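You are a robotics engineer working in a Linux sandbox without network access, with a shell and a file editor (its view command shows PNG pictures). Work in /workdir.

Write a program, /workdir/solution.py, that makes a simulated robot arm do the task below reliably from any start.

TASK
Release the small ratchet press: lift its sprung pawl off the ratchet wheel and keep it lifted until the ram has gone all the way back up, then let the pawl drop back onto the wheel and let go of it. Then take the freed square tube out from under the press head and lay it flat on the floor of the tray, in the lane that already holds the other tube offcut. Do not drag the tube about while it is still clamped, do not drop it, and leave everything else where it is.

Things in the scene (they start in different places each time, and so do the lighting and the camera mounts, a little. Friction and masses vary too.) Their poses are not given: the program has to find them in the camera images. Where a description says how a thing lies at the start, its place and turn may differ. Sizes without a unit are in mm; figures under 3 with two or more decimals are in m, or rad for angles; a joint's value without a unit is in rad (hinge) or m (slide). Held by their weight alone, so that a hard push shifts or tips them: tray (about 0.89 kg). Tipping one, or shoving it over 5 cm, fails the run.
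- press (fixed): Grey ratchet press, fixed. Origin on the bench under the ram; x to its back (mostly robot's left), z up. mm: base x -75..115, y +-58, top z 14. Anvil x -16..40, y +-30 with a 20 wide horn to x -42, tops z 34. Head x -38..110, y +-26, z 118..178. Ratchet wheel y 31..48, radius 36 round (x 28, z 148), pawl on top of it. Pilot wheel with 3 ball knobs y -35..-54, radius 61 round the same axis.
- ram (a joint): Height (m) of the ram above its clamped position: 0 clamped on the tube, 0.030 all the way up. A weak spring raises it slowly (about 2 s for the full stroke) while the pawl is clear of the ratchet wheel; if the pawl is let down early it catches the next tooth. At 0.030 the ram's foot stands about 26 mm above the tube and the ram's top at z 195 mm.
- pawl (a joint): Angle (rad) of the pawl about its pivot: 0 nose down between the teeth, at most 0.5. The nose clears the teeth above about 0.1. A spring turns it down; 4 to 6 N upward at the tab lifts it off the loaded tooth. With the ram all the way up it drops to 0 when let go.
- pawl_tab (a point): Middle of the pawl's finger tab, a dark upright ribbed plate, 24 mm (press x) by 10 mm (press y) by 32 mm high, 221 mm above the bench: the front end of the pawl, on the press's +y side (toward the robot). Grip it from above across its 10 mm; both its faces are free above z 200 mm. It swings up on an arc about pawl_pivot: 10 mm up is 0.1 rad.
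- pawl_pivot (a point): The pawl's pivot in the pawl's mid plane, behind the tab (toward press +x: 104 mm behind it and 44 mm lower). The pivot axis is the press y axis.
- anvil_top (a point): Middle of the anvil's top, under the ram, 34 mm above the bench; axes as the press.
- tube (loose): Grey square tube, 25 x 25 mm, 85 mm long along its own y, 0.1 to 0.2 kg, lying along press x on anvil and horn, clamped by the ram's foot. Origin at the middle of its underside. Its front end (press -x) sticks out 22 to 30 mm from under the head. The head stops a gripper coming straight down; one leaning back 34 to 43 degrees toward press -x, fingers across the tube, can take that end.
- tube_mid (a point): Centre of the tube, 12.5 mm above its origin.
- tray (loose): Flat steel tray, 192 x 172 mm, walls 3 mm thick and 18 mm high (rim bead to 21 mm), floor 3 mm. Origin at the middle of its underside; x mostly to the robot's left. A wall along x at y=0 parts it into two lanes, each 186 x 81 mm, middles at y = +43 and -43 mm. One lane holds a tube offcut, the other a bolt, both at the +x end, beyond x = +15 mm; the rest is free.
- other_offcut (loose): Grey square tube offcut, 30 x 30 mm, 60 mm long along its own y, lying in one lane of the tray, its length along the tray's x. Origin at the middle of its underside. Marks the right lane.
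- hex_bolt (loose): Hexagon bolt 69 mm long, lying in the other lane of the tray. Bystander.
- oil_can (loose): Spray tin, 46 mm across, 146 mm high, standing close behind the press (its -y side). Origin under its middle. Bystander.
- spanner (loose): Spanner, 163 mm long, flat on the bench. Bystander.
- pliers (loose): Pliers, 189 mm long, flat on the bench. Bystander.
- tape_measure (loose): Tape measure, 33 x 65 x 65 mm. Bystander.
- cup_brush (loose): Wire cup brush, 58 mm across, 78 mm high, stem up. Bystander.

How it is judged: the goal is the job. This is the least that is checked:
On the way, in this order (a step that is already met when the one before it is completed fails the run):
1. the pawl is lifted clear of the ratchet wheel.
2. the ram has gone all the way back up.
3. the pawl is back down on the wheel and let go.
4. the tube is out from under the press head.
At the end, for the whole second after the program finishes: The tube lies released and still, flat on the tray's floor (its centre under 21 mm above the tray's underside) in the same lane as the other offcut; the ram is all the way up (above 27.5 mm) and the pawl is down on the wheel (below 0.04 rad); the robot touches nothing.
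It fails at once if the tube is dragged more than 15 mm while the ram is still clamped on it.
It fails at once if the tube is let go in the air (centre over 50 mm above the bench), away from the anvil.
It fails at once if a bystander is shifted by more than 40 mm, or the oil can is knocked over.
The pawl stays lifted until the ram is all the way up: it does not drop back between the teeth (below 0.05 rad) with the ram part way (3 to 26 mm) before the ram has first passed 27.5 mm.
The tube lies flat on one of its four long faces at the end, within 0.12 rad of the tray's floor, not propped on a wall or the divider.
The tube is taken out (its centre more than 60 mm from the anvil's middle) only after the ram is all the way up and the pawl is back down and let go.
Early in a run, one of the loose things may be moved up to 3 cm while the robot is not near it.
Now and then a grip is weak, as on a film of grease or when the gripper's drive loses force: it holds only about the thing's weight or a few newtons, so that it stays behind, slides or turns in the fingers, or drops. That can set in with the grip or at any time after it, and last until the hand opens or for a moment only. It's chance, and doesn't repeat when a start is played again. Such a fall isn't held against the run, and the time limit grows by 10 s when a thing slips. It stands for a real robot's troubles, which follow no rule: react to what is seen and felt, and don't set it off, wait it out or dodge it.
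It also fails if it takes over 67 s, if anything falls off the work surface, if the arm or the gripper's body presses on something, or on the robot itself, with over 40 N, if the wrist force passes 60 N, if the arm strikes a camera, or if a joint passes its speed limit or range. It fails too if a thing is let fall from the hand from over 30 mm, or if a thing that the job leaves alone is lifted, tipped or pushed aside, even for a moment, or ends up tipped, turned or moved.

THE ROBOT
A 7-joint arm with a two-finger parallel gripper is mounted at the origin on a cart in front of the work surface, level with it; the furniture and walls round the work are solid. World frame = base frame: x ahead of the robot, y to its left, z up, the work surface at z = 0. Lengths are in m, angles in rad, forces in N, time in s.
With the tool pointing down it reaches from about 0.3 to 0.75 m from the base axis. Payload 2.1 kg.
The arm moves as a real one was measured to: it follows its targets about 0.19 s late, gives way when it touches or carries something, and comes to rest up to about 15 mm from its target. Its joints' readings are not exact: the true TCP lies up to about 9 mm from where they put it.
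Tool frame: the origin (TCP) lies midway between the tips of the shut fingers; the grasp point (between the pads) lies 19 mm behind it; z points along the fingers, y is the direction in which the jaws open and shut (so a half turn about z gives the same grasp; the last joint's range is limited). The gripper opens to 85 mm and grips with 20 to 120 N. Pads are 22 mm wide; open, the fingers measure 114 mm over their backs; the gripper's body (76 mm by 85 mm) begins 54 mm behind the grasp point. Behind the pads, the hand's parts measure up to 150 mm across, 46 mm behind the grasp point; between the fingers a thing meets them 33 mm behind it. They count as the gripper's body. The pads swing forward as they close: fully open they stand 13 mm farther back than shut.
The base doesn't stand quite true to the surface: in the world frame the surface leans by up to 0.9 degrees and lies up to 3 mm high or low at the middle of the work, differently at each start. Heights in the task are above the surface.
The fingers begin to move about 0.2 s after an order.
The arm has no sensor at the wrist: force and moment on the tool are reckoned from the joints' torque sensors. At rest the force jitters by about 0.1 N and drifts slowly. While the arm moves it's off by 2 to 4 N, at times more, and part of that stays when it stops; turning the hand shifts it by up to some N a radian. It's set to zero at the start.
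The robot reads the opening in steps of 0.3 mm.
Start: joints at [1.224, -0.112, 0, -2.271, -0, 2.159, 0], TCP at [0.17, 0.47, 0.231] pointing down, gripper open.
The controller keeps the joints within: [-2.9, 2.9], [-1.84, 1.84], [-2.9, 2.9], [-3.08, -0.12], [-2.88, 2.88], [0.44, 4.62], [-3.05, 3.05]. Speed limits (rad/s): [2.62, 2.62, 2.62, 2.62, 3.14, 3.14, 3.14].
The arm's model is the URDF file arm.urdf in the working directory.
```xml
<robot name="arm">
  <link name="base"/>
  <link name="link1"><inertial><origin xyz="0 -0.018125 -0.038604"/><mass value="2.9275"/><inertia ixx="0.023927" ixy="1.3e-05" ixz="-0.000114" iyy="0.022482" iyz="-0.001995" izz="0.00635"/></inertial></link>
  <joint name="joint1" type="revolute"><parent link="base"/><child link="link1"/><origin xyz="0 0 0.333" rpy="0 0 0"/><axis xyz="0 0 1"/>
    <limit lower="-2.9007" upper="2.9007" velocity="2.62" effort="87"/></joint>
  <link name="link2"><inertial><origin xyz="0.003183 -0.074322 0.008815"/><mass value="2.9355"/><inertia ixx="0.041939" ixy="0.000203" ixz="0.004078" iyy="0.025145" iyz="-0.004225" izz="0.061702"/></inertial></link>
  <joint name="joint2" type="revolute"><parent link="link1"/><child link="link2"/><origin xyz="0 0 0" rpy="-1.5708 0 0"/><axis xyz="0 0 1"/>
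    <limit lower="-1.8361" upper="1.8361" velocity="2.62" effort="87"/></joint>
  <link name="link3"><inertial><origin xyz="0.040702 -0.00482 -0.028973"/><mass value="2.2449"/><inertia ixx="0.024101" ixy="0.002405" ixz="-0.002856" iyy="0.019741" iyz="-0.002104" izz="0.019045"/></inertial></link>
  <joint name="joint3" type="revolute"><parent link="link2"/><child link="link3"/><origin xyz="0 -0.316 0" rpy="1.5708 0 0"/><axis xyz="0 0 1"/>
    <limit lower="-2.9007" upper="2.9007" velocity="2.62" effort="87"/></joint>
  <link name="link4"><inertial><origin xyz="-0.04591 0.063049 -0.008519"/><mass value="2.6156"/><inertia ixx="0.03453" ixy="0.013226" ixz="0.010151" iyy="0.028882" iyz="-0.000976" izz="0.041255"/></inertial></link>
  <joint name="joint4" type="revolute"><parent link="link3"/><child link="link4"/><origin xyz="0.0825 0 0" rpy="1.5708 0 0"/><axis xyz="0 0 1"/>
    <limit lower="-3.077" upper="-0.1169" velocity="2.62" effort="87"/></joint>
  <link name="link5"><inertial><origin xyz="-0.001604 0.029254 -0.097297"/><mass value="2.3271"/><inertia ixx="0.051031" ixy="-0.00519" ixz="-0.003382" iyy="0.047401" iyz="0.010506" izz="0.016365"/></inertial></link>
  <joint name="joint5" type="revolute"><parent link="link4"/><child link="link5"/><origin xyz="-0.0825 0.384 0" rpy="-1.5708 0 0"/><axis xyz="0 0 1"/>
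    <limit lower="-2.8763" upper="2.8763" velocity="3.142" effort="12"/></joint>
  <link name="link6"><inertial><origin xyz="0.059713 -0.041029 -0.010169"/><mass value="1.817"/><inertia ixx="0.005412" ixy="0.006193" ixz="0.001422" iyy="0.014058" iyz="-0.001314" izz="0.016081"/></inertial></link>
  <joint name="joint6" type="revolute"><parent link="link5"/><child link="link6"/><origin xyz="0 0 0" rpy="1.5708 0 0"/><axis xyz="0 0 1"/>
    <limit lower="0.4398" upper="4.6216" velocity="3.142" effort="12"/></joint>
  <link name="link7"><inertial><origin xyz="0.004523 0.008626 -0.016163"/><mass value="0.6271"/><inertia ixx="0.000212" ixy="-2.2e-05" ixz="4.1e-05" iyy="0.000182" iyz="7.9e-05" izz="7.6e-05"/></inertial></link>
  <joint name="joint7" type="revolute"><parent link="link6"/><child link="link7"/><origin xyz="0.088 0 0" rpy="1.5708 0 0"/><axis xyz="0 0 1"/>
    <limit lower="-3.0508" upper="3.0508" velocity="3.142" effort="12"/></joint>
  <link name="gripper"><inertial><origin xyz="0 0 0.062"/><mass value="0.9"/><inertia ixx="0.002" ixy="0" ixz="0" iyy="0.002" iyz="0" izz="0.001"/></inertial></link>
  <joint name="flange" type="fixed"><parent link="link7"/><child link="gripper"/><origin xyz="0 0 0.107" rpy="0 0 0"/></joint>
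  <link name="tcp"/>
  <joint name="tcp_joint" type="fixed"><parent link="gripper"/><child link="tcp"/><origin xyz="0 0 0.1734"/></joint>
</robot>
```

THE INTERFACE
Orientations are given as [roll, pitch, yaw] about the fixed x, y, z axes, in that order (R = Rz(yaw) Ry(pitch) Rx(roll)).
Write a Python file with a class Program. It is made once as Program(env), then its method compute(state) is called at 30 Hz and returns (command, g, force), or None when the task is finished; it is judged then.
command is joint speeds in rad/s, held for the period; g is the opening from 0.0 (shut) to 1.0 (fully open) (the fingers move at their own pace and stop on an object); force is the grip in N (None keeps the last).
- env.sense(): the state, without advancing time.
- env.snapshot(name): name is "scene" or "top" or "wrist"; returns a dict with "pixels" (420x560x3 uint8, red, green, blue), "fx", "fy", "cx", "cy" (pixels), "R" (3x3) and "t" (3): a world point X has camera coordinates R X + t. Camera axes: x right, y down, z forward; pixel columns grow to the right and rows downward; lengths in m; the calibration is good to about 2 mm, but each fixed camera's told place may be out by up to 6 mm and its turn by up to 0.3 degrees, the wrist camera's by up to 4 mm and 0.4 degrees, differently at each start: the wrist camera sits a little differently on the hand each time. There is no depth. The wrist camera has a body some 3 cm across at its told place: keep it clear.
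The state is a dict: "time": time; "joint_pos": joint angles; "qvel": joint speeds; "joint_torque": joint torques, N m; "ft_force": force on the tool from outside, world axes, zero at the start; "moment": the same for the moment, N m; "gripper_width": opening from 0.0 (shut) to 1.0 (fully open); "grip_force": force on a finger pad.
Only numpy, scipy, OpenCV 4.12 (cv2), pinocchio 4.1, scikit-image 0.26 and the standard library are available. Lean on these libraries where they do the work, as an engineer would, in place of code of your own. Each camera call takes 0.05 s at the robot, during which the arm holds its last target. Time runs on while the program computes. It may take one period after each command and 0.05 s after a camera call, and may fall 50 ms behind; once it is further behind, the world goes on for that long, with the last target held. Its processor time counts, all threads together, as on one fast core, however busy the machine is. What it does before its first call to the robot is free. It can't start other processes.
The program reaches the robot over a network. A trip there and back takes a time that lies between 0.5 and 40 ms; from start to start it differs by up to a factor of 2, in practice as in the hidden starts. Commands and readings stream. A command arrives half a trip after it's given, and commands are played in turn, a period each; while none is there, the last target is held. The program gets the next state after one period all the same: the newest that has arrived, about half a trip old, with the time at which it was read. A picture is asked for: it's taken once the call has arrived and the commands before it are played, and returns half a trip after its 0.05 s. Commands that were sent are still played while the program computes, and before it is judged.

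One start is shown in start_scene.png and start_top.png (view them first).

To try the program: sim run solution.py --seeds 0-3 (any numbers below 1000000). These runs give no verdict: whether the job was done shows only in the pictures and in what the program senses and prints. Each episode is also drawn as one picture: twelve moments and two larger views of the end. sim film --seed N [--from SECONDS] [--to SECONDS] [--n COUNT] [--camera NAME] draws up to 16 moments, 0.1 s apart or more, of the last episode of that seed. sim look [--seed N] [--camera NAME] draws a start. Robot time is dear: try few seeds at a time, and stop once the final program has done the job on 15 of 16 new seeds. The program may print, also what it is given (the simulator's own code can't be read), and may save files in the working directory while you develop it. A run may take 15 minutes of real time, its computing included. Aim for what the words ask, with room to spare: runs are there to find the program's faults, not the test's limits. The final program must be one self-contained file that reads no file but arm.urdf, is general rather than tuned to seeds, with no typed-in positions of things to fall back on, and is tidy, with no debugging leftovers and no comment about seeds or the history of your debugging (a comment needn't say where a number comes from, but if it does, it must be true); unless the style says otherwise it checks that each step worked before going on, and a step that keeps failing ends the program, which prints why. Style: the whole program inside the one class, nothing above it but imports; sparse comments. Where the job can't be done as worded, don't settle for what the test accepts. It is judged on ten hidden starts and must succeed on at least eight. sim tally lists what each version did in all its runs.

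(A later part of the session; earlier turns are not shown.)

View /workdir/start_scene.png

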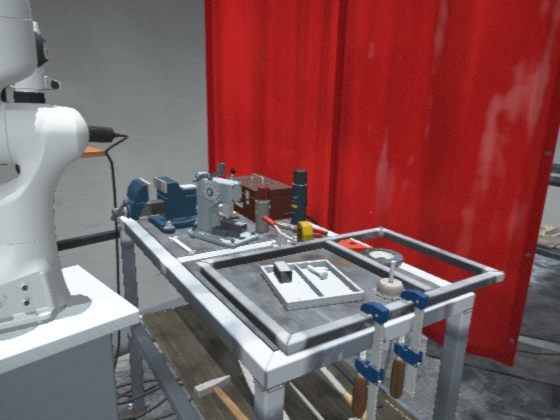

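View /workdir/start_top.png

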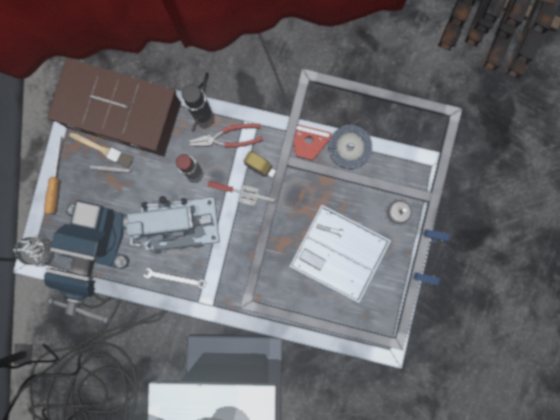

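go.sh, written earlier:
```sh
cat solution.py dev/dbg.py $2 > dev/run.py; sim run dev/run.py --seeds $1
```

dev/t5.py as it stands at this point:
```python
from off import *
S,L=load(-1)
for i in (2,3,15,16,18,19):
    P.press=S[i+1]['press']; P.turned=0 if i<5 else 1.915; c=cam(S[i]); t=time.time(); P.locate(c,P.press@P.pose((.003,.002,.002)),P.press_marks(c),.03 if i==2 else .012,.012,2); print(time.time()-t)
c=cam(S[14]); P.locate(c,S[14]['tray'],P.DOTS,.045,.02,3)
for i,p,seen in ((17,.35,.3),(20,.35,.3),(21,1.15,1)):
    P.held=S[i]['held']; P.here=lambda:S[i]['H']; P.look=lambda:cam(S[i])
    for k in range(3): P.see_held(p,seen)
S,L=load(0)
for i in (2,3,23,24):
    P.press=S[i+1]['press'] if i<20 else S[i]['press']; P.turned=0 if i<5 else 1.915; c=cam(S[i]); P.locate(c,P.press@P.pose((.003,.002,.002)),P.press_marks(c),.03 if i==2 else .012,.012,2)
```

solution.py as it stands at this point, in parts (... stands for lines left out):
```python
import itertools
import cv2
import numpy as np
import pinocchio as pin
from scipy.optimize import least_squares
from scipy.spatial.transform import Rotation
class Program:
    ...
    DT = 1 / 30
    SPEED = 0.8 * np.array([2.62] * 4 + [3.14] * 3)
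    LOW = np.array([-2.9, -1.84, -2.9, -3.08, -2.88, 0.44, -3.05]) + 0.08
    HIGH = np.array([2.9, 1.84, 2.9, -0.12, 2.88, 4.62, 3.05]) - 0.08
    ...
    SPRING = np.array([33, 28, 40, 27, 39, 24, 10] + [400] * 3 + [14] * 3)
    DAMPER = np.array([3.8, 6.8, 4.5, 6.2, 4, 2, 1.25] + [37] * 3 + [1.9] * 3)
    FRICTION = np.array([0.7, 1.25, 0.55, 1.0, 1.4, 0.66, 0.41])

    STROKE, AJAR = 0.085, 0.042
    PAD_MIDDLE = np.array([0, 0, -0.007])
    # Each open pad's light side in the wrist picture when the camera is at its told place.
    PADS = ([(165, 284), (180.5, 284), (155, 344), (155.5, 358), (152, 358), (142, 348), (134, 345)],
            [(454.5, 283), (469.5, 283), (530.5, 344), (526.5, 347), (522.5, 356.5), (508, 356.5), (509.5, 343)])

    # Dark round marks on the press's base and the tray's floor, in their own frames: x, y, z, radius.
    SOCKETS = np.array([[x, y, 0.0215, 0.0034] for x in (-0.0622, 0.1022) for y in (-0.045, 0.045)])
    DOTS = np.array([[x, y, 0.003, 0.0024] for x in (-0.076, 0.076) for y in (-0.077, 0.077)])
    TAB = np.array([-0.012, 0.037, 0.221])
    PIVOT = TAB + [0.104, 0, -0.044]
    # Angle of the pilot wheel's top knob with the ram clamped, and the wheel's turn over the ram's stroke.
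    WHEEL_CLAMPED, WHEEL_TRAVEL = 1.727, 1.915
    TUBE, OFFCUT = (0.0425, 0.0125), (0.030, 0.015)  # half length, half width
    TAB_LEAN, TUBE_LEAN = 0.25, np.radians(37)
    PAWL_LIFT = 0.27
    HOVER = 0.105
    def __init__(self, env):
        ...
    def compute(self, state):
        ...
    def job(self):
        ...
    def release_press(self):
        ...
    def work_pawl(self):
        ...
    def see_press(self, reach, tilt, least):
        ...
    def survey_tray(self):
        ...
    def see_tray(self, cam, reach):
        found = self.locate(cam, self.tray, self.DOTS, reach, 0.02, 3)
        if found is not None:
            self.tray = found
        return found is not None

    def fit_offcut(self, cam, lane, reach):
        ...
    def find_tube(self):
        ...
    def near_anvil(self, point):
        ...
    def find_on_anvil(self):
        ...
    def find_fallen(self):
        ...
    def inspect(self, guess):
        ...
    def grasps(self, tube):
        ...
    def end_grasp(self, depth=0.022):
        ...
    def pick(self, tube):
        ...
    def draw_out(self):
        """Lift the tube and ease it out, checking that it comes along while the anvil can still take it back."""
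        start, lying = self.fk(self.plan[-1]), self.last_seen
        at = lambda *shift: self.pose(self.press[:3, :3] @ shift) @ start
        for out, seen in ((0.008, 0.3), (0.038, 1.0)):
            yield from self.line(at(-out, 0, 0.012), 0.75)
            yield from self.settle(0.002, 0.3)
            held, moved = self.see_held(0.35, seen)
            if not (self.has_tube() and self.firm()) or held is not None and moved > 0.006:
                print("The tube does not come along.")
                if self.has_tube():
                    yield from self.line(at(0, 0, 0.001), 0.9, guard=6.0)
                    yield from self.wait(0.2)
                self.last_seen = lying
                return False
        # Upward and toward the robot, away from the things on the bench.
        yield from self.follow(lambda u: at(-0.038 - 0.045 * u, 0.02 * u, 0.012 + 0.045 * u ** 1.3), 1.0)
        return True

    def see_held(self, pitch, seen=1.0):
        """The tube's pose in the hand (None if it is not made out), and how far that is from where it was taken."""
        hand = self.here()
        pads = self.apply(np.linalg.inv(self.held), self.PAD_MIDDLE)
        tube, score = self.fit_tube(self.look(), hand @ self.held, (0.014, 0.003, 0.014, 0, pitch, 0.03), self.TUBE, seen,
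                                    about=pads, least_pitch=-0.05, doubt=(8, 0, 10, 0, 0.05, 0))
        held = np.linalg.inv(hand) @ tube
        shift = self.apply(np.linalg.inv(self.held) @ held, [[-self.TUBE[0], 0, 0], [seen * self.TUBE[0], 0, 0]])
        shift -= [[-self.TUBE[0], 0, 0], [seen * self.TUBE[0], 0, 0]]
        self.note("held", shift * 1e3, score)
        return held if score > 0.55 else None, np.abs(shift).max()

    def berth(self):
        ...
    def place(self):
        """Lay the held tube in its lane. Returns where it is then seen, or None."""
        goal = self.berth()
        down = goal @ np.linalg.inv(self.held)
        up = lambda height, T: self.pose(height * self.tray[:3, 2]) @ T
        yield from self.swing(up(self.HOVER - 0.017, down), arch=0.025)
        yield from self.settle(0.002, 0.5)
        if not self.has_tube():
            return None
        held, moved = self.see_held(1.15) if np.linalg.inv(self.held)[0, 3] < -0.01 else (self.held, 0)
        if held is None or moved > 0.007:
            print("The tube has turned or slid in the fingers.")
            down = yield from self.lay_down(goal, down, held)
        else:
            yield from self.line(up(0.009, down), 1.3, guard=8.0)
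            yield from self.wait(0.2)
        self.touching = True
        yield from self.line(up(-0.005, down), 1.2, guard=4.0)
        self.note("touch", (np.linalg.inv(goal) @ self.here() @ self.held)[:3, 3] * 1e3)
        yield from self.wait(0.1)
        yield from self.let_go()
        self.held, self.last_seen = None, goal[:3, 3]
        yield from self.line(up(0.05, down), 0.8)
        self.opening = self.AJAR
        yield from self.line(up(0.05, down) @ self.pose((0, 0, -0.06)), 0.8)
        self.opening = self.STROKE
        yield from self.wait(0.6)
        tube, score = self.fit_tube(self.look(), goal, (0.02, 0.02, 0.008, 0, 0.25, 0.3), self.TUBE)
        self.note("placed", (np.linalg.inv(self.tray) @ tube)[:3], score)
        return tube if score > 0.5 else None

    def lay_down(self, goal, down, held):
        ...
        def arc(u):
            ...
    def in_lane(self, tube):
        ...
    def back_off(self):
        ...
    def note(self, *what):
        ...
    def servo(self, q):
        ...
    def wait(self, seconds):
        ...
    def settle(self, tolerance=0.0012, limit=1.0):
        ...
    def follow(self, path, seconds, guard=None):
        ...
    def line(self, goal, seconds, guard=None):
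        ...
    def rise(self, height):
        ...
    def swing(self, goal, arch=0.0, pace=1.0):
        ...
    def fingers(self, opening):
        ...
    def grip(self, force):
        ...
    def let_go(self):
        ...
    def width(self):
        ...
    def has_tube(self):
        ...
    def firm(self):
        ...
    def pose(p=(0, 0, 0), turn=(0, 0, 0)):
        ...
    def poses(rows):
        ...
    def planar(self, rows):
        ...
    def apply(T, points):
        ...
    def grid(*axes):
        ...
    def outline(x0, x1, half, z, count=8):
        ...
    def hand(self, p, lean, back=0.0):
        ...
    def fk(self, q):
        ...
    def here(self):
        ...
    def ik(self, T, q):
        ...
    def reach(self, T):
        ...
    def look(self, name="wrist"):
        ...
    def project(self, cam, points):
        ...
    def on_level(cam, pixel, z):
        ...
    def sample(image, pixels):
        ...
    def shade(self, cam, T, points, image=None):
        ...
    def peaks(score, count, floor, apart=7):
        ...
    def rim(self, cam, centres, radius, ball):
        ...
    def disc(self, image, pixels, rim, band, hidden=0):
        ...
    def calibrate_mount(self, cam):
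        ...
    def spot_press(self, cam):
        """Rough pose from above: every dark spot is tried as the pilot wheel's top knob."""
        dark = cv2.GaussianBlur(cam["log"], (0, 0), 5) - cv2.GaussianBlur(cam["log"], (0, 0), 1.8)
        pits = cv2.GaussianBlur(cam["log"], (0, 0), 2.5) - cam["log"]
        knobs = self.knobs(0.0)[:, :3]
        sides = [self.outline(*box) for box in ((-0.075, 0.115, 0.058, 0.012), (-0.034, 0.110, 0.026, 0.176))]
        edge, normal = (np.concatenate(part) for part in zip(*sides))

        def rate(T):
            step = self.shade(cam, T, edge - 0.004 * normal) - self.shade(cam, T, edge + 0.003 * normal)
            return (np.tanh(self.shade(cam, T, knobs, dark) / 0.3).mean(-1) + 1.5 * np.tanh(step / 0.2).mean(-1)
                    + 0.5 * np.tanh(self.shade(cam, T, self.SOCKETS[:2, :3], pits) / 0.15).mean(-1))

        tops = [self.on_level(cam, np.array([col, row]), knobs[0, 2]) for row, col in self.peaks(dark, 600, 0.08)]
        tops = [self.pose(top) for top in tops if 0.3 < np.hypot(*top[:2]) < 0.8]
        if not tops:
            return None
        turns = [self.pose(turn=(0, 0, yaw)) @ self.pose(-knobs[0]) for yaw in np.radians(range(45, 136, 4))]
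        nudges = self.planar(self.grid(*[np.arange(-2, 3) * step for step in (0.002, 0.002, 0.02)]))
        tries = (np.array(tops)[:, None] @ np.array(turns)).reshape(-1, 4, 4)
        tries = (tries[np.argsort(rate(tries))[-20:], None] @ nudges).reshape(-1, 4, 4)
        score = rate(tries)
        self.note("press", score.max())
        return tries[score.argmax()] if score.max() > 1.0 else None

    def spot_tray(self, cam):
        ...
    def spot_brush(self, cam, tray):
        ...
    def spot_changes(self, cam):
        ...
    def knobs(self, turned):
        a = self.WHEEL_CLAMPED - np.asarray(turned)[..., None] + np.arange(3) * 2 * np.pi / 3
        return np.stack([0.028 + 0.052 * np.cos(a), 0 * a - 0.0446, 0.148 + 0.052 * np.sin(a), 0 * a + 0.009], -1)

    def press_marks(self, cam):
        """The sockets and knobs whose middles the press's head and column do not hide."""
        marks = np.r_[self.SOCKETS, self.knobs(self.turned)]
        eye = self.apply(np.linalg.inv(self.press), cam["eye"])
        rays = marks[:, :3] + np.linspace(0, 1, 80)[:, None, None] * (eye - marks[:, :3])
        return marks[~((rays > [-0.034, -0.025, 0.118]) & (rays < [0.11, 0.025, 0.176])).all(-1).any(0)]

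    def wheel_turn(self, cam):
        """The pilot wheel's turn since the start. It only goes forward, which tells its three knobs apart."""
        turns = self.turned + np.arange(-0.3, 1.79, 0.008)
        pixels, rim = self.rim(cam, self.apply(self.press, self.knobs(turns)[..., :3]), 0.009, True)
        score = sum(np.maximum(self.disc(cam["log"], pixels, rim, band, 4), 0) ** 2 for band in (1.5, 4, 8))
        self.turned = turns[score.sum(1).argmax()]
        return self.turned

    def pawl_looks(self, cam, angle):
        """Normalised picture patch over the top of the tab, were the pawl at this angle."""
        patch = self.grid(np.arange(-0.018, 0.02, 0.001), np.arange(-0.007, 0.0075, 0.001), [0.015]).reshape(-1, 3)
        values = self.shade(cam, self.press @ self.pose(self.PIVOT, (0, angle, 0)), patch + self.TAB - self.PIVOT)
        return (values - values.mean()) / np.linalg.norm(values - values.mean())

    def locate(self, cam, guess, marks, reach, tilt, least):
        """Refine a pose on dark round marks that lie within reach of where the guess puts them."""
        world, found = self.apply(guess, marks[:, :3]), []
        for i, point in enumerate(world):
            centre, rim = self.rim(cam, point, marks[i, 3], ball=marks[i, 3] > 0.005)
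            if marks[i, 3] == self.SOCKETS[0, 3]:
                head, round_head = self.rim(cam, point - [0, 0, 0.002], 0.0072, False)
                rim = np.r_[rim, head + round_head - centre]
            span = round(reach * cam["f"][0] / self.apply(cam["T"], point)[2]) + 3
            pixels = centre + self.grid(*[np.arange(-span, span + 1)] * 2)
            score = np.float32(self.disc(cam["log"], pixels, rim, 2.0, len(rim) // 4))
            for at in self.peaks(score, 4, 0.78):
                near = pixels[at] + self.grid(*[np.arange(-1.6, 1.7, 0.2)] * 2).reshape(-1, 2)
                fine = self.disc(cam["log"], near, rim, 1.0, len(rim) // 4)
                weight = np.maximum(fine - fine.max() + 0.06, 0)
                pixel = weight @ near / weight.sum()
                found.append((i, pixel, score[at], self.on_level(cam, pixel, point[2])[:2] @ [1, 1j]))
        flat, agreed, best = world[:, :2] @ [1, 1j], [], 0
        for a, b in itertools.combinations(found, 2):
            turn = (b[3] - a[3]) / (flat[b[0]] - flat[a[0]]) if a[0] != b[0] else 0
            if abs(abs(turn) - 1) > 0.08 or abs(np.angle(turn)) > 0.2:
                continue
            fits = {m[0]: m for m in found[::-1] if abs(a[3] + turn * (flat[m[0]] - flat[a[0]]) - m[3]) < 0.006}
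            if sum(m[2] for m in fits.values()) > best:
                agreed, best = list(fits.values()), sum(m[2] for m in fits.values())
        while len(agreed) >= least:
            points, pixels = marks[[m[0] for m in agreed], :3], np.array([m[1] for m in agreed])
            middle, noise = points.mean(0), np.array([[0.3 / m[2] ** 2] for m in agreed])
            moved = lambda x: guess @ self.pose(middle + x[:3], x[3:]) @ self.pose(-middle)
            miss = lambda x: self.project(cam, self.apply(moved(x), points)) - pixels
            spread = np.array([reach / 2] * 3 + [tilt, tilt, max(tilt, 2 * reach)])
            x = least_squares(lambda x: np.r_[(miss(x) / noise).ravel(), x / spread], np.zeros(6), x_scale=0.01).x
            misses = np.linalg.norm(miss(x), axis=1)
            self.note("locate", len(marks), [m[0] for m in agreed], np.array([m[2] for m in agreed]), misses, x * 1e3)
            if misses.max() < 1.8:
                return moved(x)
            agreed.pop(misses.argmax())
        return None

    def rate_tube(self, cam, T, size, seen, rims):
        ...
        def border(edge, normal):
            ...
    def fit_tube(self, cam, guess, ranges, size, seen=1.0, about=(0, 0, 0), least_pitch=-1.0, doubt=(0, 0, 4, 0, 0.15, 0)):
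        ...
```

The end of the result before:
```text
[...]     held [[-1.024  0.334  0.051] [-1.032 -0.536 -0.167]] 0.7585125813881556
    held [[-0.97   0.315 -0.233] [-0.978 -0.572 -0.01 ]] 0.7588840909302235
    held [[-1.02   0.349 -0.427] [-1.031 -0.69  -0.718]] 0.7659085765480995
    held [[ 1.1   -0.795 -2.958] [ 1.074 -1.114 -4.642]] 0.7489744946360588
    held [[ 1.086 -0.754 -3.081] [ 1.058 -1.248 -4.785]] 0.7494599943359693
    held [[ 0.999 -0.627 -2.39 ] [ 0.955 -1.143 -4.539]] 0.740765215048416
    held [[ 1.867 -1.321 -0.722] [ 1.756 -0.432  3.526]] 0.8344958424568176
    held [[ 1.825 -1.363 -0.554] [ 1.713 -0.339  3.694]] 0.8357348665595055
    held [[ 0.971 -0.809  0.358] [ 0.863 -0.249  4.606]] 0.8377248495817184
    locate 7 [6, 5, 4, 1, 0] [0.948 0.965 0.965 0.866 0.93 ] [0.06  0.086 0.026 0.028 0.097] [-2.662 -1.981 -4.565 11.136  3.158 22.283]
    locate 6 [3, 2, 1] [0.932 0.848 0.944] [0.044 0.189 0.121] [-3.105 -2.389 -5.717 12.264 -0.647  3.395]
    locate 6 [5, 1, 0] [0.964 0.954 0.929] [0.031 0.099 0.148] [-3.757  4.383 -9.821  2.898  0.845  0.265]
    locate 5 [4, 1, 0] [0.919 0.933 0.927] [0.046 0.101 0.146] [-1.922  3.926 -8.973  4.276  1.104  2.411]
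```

```bash
cd /workdir; cat > dev/ed.py <<'E'
s=open('solution.py').read()
def rep(a,b):
    global s
    assert s.count(a)==1,(s.count(a),a)
    s=s.replace(a,b)
def between(a,b,new):
    global s
    i=s.index(a); j=s.index(b,i); s=s[:i]+new+s[j:]
def save(): open('solution.py','w').write(s)
E
python3 - <<'E'
exec(open('dev/ed.py').read())
between("    # Dark round marks","    TAB = ",'''    # Screw sockets on the press's base and dots on the tray's floor, in their own frames.
    SOCKETS = np.array([[x, y, 0.0215] for x in (-0.0622, 0.1022) for y in (-0.045, 0.045)])
    DOTS = np.array([[x, y, 0.003] for x in (-0.076, 0.076) for y in (-0.077, 0.077)])
''')
rep("self.locate(cam, self.tray, self.DOTS, reach",'self.locate(cam, self.tray, [("dot", p) for p in self.DOTS], reach')
rep("self.knobs(0.0)[:, :3]","self.knobs(0.0)"); rep("self.SOCKETS[:2, :3]","self.SOCKETS[:2]")
rep(", 0.148 + 0.052 * np.sin(a), 0 * a + 0.009], -1)",", 0.148 + 0.052 * np.sin(a)], -1)")
rep("self.knobs(turns)[..., :3]","self.knobs(turns)")
between("        marks = np.r_[self.SOCKETS","    def wheel_turn",'''        marks = [("socket", p) for p in self.SOCKETS] + [("knob", p) for p in self.knobs(self.turned)]
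        eye, u = self.apply(np.linalg.inv(self.press), cam["eye"]), np.linspace(0, 1, 80)[:, None]
        in_head = lambda points: np.all((points > [-0.034, -0.025, 0.118]) & (points < [0.11, 0.025, 0.176]), 1)
        return [(kind, p) for kind, p in marks if not in_head(p + u * (eye - p)).any()]

''')
rep("the press's head and column do not hide","the press's head does not hide")
between("        world, found = self.apply(guess, marks","        flat, agreed",'''        places = np.array([p for _, p in marks])
        world = self.apply(guess, places)
        found = [(i, pixel, score, self.on_level(cam, pixel, world[i, 2])[:2] @ [1, 1j])
                 for i, (kind, _) in enumerate(marks) for pixel, score in self.sightings(cam, kind, world[i], reach)]
''')
rep("marks[[m[0] for m in agreed], :3]","places[[m[0] for m in agreed]]")
rep("    def locate(",'''    def sightings(self, cam, kind, point, reach):
        """Pixels and scores of what looks like this kind of mark near a point."""
        radius, hidden = {"dot": (0.0024, 0), "socket": (0.0034, 8), "knob": (0.009, 4)}[kind]
        centre, rim = self.rim(cam, point, radius, kind == "knob")
        if kind == "socket":
            head, round_head = self.rim(cam, point - [0, 0, 0.002], 0.0072, False)
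            rim = np.r_[rim, head + round_head - centre]
        span = round(reach * cam["f"][0] / self.apply(cam["T"], point)[2]) + 3
        pixels = centre + self.grid(*[np.arange(-span, span + 1)] * 2)
        score = np.float32(self.disc(cam["log"], pixels, rim, 2.0, hidden))
        for at in self.peaks(score, 5, 0.7):
            near = pixels[at] + self.grid(*[np.arange(-1.6, 1.7, 0.2)] * 2).reshape(-1, 2)
            fine = self.disc(cam["log"], near, rim, 1.0, hidden)
            weight = np.maximum(fine - fine.max() + 0.06, 0)
            yield weight @ near / weight.sum(), score[at]

    def locate(''')
rep("if misses.max() < 1.8:","if misses.max() < 1.5 and np.abs(x / spread).max() < 4:")
rep('''            held, moved = self.see_held(0.35, seen)
            if not (self.has_tube() and self.firm()) or held is not None and moved > 0.006:''','''            held, slipped = self.see_held(0.35, seen)
            if not (self.has_tube() and self.firm()) or held is not None and slipped:''')
rep('''and how far that is from where it was taken."""''','''and whether it has slid or drooped."""''')
between("        shift = self.apply(np.linalg.inv(self.held) @ held","    def berth",'''        ends = np.array([[-1, 0, 0], [seen, 0, 0]]) * self.TUBE[0]
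        shift = self.apply(np.linalg.inv(self.held) @ held, ends) - ends
        self.note("held", shift * 1e3, score)
        return held if score > 0.55 else None, np.abs(shift[:, 0]).max() > 0.005 or shift[:, 2].min() < -0.007

''')
rep("held, moved = self.see_held(1.15) if np.linalg.inv(self.held)[0, 3] < -0.01 else (self.held, 0)\n        if held is None or moved > 0.007:","by_end = np.linalg.inv(self.held)[0, 3] < -0.01\n        held, slipped = self.see_held(1.15) if by_end else (self.held, False)\n        if held is None or slipped:")
rep('''        self.note("placed",''','''        self.note("check", self.look)
        self.note("placed",''')
s=s.replace('''        self.note("check", self.look)\n''','')
save()
E
sed -i "s/P.locate(c,S\[14\]\['tray'\],P.DOTS,.045,.02,3)/P.tray=S[14]['tray']; P.see_tray(c,.045)/" dev/t5.py; OMP_NUM_THREADS=1 python3 dev/t5.py | grep locate; bash dev/go.sh 3-5
```

```text
    locate 7 [6, 5, 4, 2, 1, 0] [0.992 0.999 0.998 0.713 0.952 0.943] [0.323 0.086 0.094 1.073 0.015 0.15 ] [-3.074 -2.067 -1.508 -2.251 -2.359  1.053]
    locate 6 [5, 3, 2, 1] [0.784 0.998 0.85  0.939] [0.385 0.048 0.353 0.141] [-3.098 -2.173 -3.021  2.243 -0.836  3.842]
    locate 6 [5, 1, 0] [0.998 0.968 0.797] [0.039 0.062 0.171] [-3.116 -2.135 -1.993 -4.274  4.636 -3.008]
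    locate 6 [5, 1, 0] [0.997 0.96  0.864] [0.047 0.073 0.175] [-3.12  -2.078 -1.746 -6.351 -2.279 -1.821]
    locate 6 [5, 1, 0] [0.999 0.962 0.798] [0.034 0.054 0.146] [-3.14  -2.161 -1.978 -4.386  4.248 -2.27 ]
    locate 6 [5, 1, 0] [0.997 0.962 0.867] [0.061 0.099 0.231] [-3.379 -1.994 -1.356 -7.715 -3.49  -1.586]
    locate 4 [3, 2, 1, 0] [0.951 0.953 0.969 0.959] [0.07  0.059 0.033 0.036] [-15.123   4.469  -7.588 -14.979  13.072  33.839]
    locate 7 [6, 5, 4, 1, 0] [0.948 0.965 0.965 0.866 0.93 ] [0.06  0.086 0.026 0.028 0.097] [-2.662 -1.981 -4.565 11.136  3.158 22.283]
    locate 6 [3, 2, 1] [0.932 0.848 0.944] [0.044 0.189 0.121] [-3.105 -2.389 -5.717 12.264 -0.647  3.395]
    locate 6 [5, 1, 0] [0.964 0.954 0.929] [0.031 0.099 0.148] [-3.757  4.383 -9.821  2.898  0.845  0.265]
    locate 5 [4, 1, 0] [0.919 0.933 0.927] [0.046 0.101 0.146] [-1.922  3.926 -8.973  4.276  1.104  2.411]
seed 3: ran (34.23 s, 0.12 s of it while the program computed)
  peaks (forces smoothed over 0.04 s; joint_speed as a share of its limit): {'wrist_N': 8.3, 'joint_speed': 0.5}
  printed:
    0.0 #0 press 1.713
    0.0 #0 tray 0.922
    2.6 #2 locate 6 [5, 4, 3, 1, 0] [0.949 0.99  0.996 0.789 0.806] [0.054 0.081 0.043 0.261 0.196] [ -4.13   -3.329  -0.814 -31.965  12.747  -0.707]
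    4.1 #3 locate 6 [5, 3, 2, 1, 0] [0.799 0.981 0.729 0.893 0.845] [1.262 0.17  1.044 1.03  1.393] [ 3.476 -3.233  1.901  5.48   4.346 -7.746]
    4.1 #3 wheel0 0.004
    9.1 #11 turns [0.872 1.196 1.44  1.668 1.88  1.94  1.936 1.94 ]
    12.3 #12 pawl 0.130 1.912 0.666
    Wheel turned 1.91 rad, pawl at 0.13 rad: lifting the pawl again.
    15.9 #15 turns [1.94  1.936 1.94 ]
    19.2 #16 pawl 0.130 1.912 0.672
    Wheel turned 1.91 rad, pawl at 0.13 rad: lifting the pawl again.
    22.8 #19 turns [1.94  1.936 1.94 ]
    26.0 #20 pawl 0.130 1.912 0.670
    Wheel turned 1.91 rad, pawl at 0.13 rad: lifting the pawl again.
    29.6 #23 turns [1.94  1.936 1.932]
    32.9 #24 pawl 0.130 1.912 0.671
    Wheel turned 1.91 rad, pawl at 0.13 rad: lifting the pawl again.
    Stopped at 32.9 s: the ram is not up with the pawl down after four tries.
    data/r_1799223007508.pkl
seed 4: ran (41.68 s, 0.52 s of it while the program computed)
  peaks (forces smoothed over 0.04 s; joint_speed as a share of its limit): {'wrist_N': 7.59, 'joint_speed': 0.47}
  printed:
    0.0 #0 press 2.183
    0.0 #0 tray 0.873
    2.7 #2 locate 6 [5, 4, 3, 1, 0] [0.984 0.982 0.993 0.948 0.931] [0.027 0.026 0.005 0.074 0.114] [-12.831  -8.117   4.118  -9.285  26.378  14.801]
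    4.2 #3 locate 6 [5, 3, 2, 1] [0.808 0.859 0.95  0.894] [0.522 0.136 0.267 0.169] [ 2.705 -2.81   2.95   3.512 -2.647  4.468]
    4.2 #3 wheel0 0.004
    9.1 #11 turns [0.832 1.18  1.432 1.66  1.864 1.94  1.936 1.94 ]
    12.3 #12 pawl 0.010 1.904 0.608
    12.3 #13 tray 0.876
    12.3 #13 brush 0.883
    14.6 #14 locate 4 [3, 2, 1, 0] [0.948 0.942 0.946 0.943] [0.105 0.015 0.104 0.065] [-9.519 -6.158 -0.814 -8.967 31.452 57.261]
    14.6 #14 offcut [0.055 0.045 0.018] 0.749 0.359 brush [-0.065 -0.151  0.02 ]
    16.8 #15 locate 6 [5, 1, 0] [0.993 0.941 0.931] [0.044 0.05  0.087] [-1.066  6.845 -3.845 -5.948 -0.167 -1.355]
    18.0 #16 locate 6 [5, 1, 0] [0.994 0.93  0.916] [0.042 0.088 0.142] [ 1.982 -0.686  1.001 -0.715 -1.051  2.242]
    18.0 #16 anvil [[ 1.     0.006  0.    -0.018] [-0.006  1.     0.     0.001] [-0.    -0.     1.     0.046]] 0.869
    21.4 #17 held [[ 0.65   0.127 -0.63 ] [ 0.638 -0.397  0.383]] 0.880
    22.4 #18 held [[ 1.793 -0.44  -0.686] [ 1.739  0.054  2.312]] 0.907
    23.4 #18 berth [-0.028  0.041 -0.   ] 0.010 0.120
    25.1 #19 held [[ 1.818 -0.946 -0.302] [ 1.71  -1.571  3.946]] 0.740
    27.3 #19 guard 0.528 [-1.578 -1.376 -1.255 -1.273 -1.493 -1.46  -1.213 -1.187 -1.409 -1.235 -1.045 -0.843 -0.615 -0.879  0.663  3.415  1.138  4.006  3.572]
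    27.3 #19 touch [ 0.117 -0.789  6.27 ]
    30.1 #20 placed [[ 0.982  0.001 -0.187 -0.026] [-0.001  1.     0.     0.04 ] [ 0.187  0.     0.982  0.016]] 0.922
    34.3 #20 berth [-0.028  0.041 -0.   ] 0.010 0.120
    37.3 #20 guard 0.500 [-1.49  -1.261 -1.35  -1.754 -1.411 -1.151 -0.8   -1.054 -0.382 -0.05   0.11   0.512  0.892  1.611  1.889  2.817  3.465  4.218]
    37.3 #20 touch [-0.005 -0.881  8.645]
    40.2 #21 placed [[ 1.     0.011  0.021 -0.043] [-0.011  1.    -0.     0.04 ] [-0.021 -0.     1.     0.017]] 0.682
    Done at 40.2 s.
    data/r_1799223038471.pkl
seed 5: ran (58.09 s, 0.47 s of it while the program computed)
  peaks (forces smoothed over 0.04 s; joint_speed as a share of its limit): {'wrist_N': 10.5, 'joint_speed': 0.5}
  printed:
    0.0 #0 press 1.744
    0.0 #0 tray 0.838
    2.5 #2 locate 6 [5, 4, 3, 1, 0] [0.997 0.998 0.999 0.877 0.879] [0.007 0.016 0.001 0.034 0.078] [ -4.825  -6.338   4.637 -19.301   2.835  39.813]
    4.0 #3 locate 6 [5, 3, 2, 1, 0] [0.837 0.997 0.906 0.824 0.847] [0.788 0.157 0.385 0.228 0.374] [ 4.001 -2.549  1.913  3.021 -7.882  3.067]
    4.0 #3 wheel0 -0.004
    8.9 #11 turns [0.856 1.124 1.384 1.604 1.848 1.94  1.936 1.94 ]
    12.2 #12 pawl 0.010 1.920 0.878
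    12.2 #13 tray 0.845
    12.2 #13 brush 0.904
    14.5 #14 locate 4 [3, 2, 1, 0] [0.976 0.969 0.975 0.977] [0.085 0.033 0.093 0.068] [-6.964 -0.349 -8.11  -8.794 11.321 31.229]
    14.5 #14 offcut [ 0.054 -0.042  0.018] 0.795 0.410 brush [-0.071 -0.172  0.02 ]
    16.7 #15 locate 6 [5, 1, 0] [0.998 0.956 0.962] [0.044 0.054 0.076] [-3.541  7.819 -2.663 -5.894  4.82  -0.51 ]
    17.9 #16 locate 6 [5, 1, 0] [0.998 0.898 0.94 ] [0.009 0.011 0.003] [ 1.964 -0.019  0.854 -0.452  0.246  2.715]
    17.9 #16 anvil [[ 0.999  0.04  -0.    -0.025] [-0.04   0.999  0.     0.003] [ 0.    -0.     1.     0.046]] 0.896
    21.2 #17 held [[-0.901 -1.018  0.454] [-0.913 -0.454 -0.577]] 0.815
    The tube does not come along.
    24.9 #18 locate 6 [5, 1, 0] [0.999 0.948 0.964] [0.022 0.039 0.052] [-1.609  0.054 -0.695  0.521  2.041 -3.276]
    26.1 #19 locate 6 [5, 1, 0] [0.998 0.887 0.936] [0.01  0.026 0.037] [ 1.726 -0.135  0.577 -0.007 -0.446  1.921]
    26.1 #19 anvil [[ 0.999  0.044 -0.    -0.024] [-0.044  0.999  0.     0.003] [-0.    -0.     1.     0.046]] 0.898
    29.4 #20 held [[-1.836 -1.172  0.07 ] [-1.845 -0.213  0.444]] 0.816
    The tube does not come along.
    33.1 #21 locate 6 [5, 1, 0] [0.999 0.947 0.963] [0.002 0.004 0.006] [-1.619  0.097 -0.659 -0.193  0.091 -2.541]
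    34.2 #22 locate 6 [5, 1, 0] [0.998 0.894 0.938] [0.024 0.062 0.079] [ 1.566 -0.09   0.733 -0.362 -0.695  2.851]
    34.2 #22 anvil [[ 0.999  0.054  0.    -0.023] [-0.054  0.999 -0.     0.002] [ 0.    -0.     1.     0.046]] 0.898
    37.6 #23 held [[ 0.07  -0.167  0.146] [ 0.067 -0.293 -0.445]] 0.918
    38.6 #24 held [[ 2.312 -0.124 -0.528] [ 2.268 -0.222  2.218]] 0.890
    39.7 #24 berth [-0.03  -0.045 -0.   ] 0.010 0.055
    41.5 #25 held [[ 2.372 -0.127  0.216] [ 2.263 -0.776  4.464]] 0.750
    43.7 #25 guard 0.611 [-2.638 -3.044 -3.06  -2.911 -3.272 -2.95  -2.838 -2.766 -2.893 -3.084 -3.067 -3.239 -3.019 -3.199 -2.966 -2.935  0.56  -2.517  0.181  0.094  2.067  1.821]
    43.7 #25 touch [-0.132 -1.011  5.526]
    46.5 #26 placed [[ 0.981 -0.02  -0.193 -0.027] [ 0.02   1.    -0.002 -0.047] [ 0.193 -0.002  0.981  0.014]] 0.898
    50.6 #26 berth [-0.03  -0.045 -0.   ] 0.010 0.055
    53.7 #26 guard 0.556 [-1.307 -1.249 -1.363 -1.14  -1.334 -1.254 -1.276 -1.019 -1.029 -1.008 -1.258 -0.946 -0.969  1.984  3.331  0.72   0.617  2.72   5.22   5.288]
    53.7 #26 touch [-0.146 -1.005  6.837]
    56.5 #27 placed [[ 0.999 -0.01  -0.034 -0.019] [ 0.01   1.    -0.    -0.047] [ 0.034 -0.     0.999  0.015]] 0.690
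    Done at 56.5 s.
    data/r_1799223143170.pkl
seed 3 drawn, picture: /workdir/pics/film_9_3.png
seed 4 drawn, picture: /workdir/pics/film_9_4.png
seed 5 drawn, picture: /workdir/pics/film_9_5.png
3 run
```

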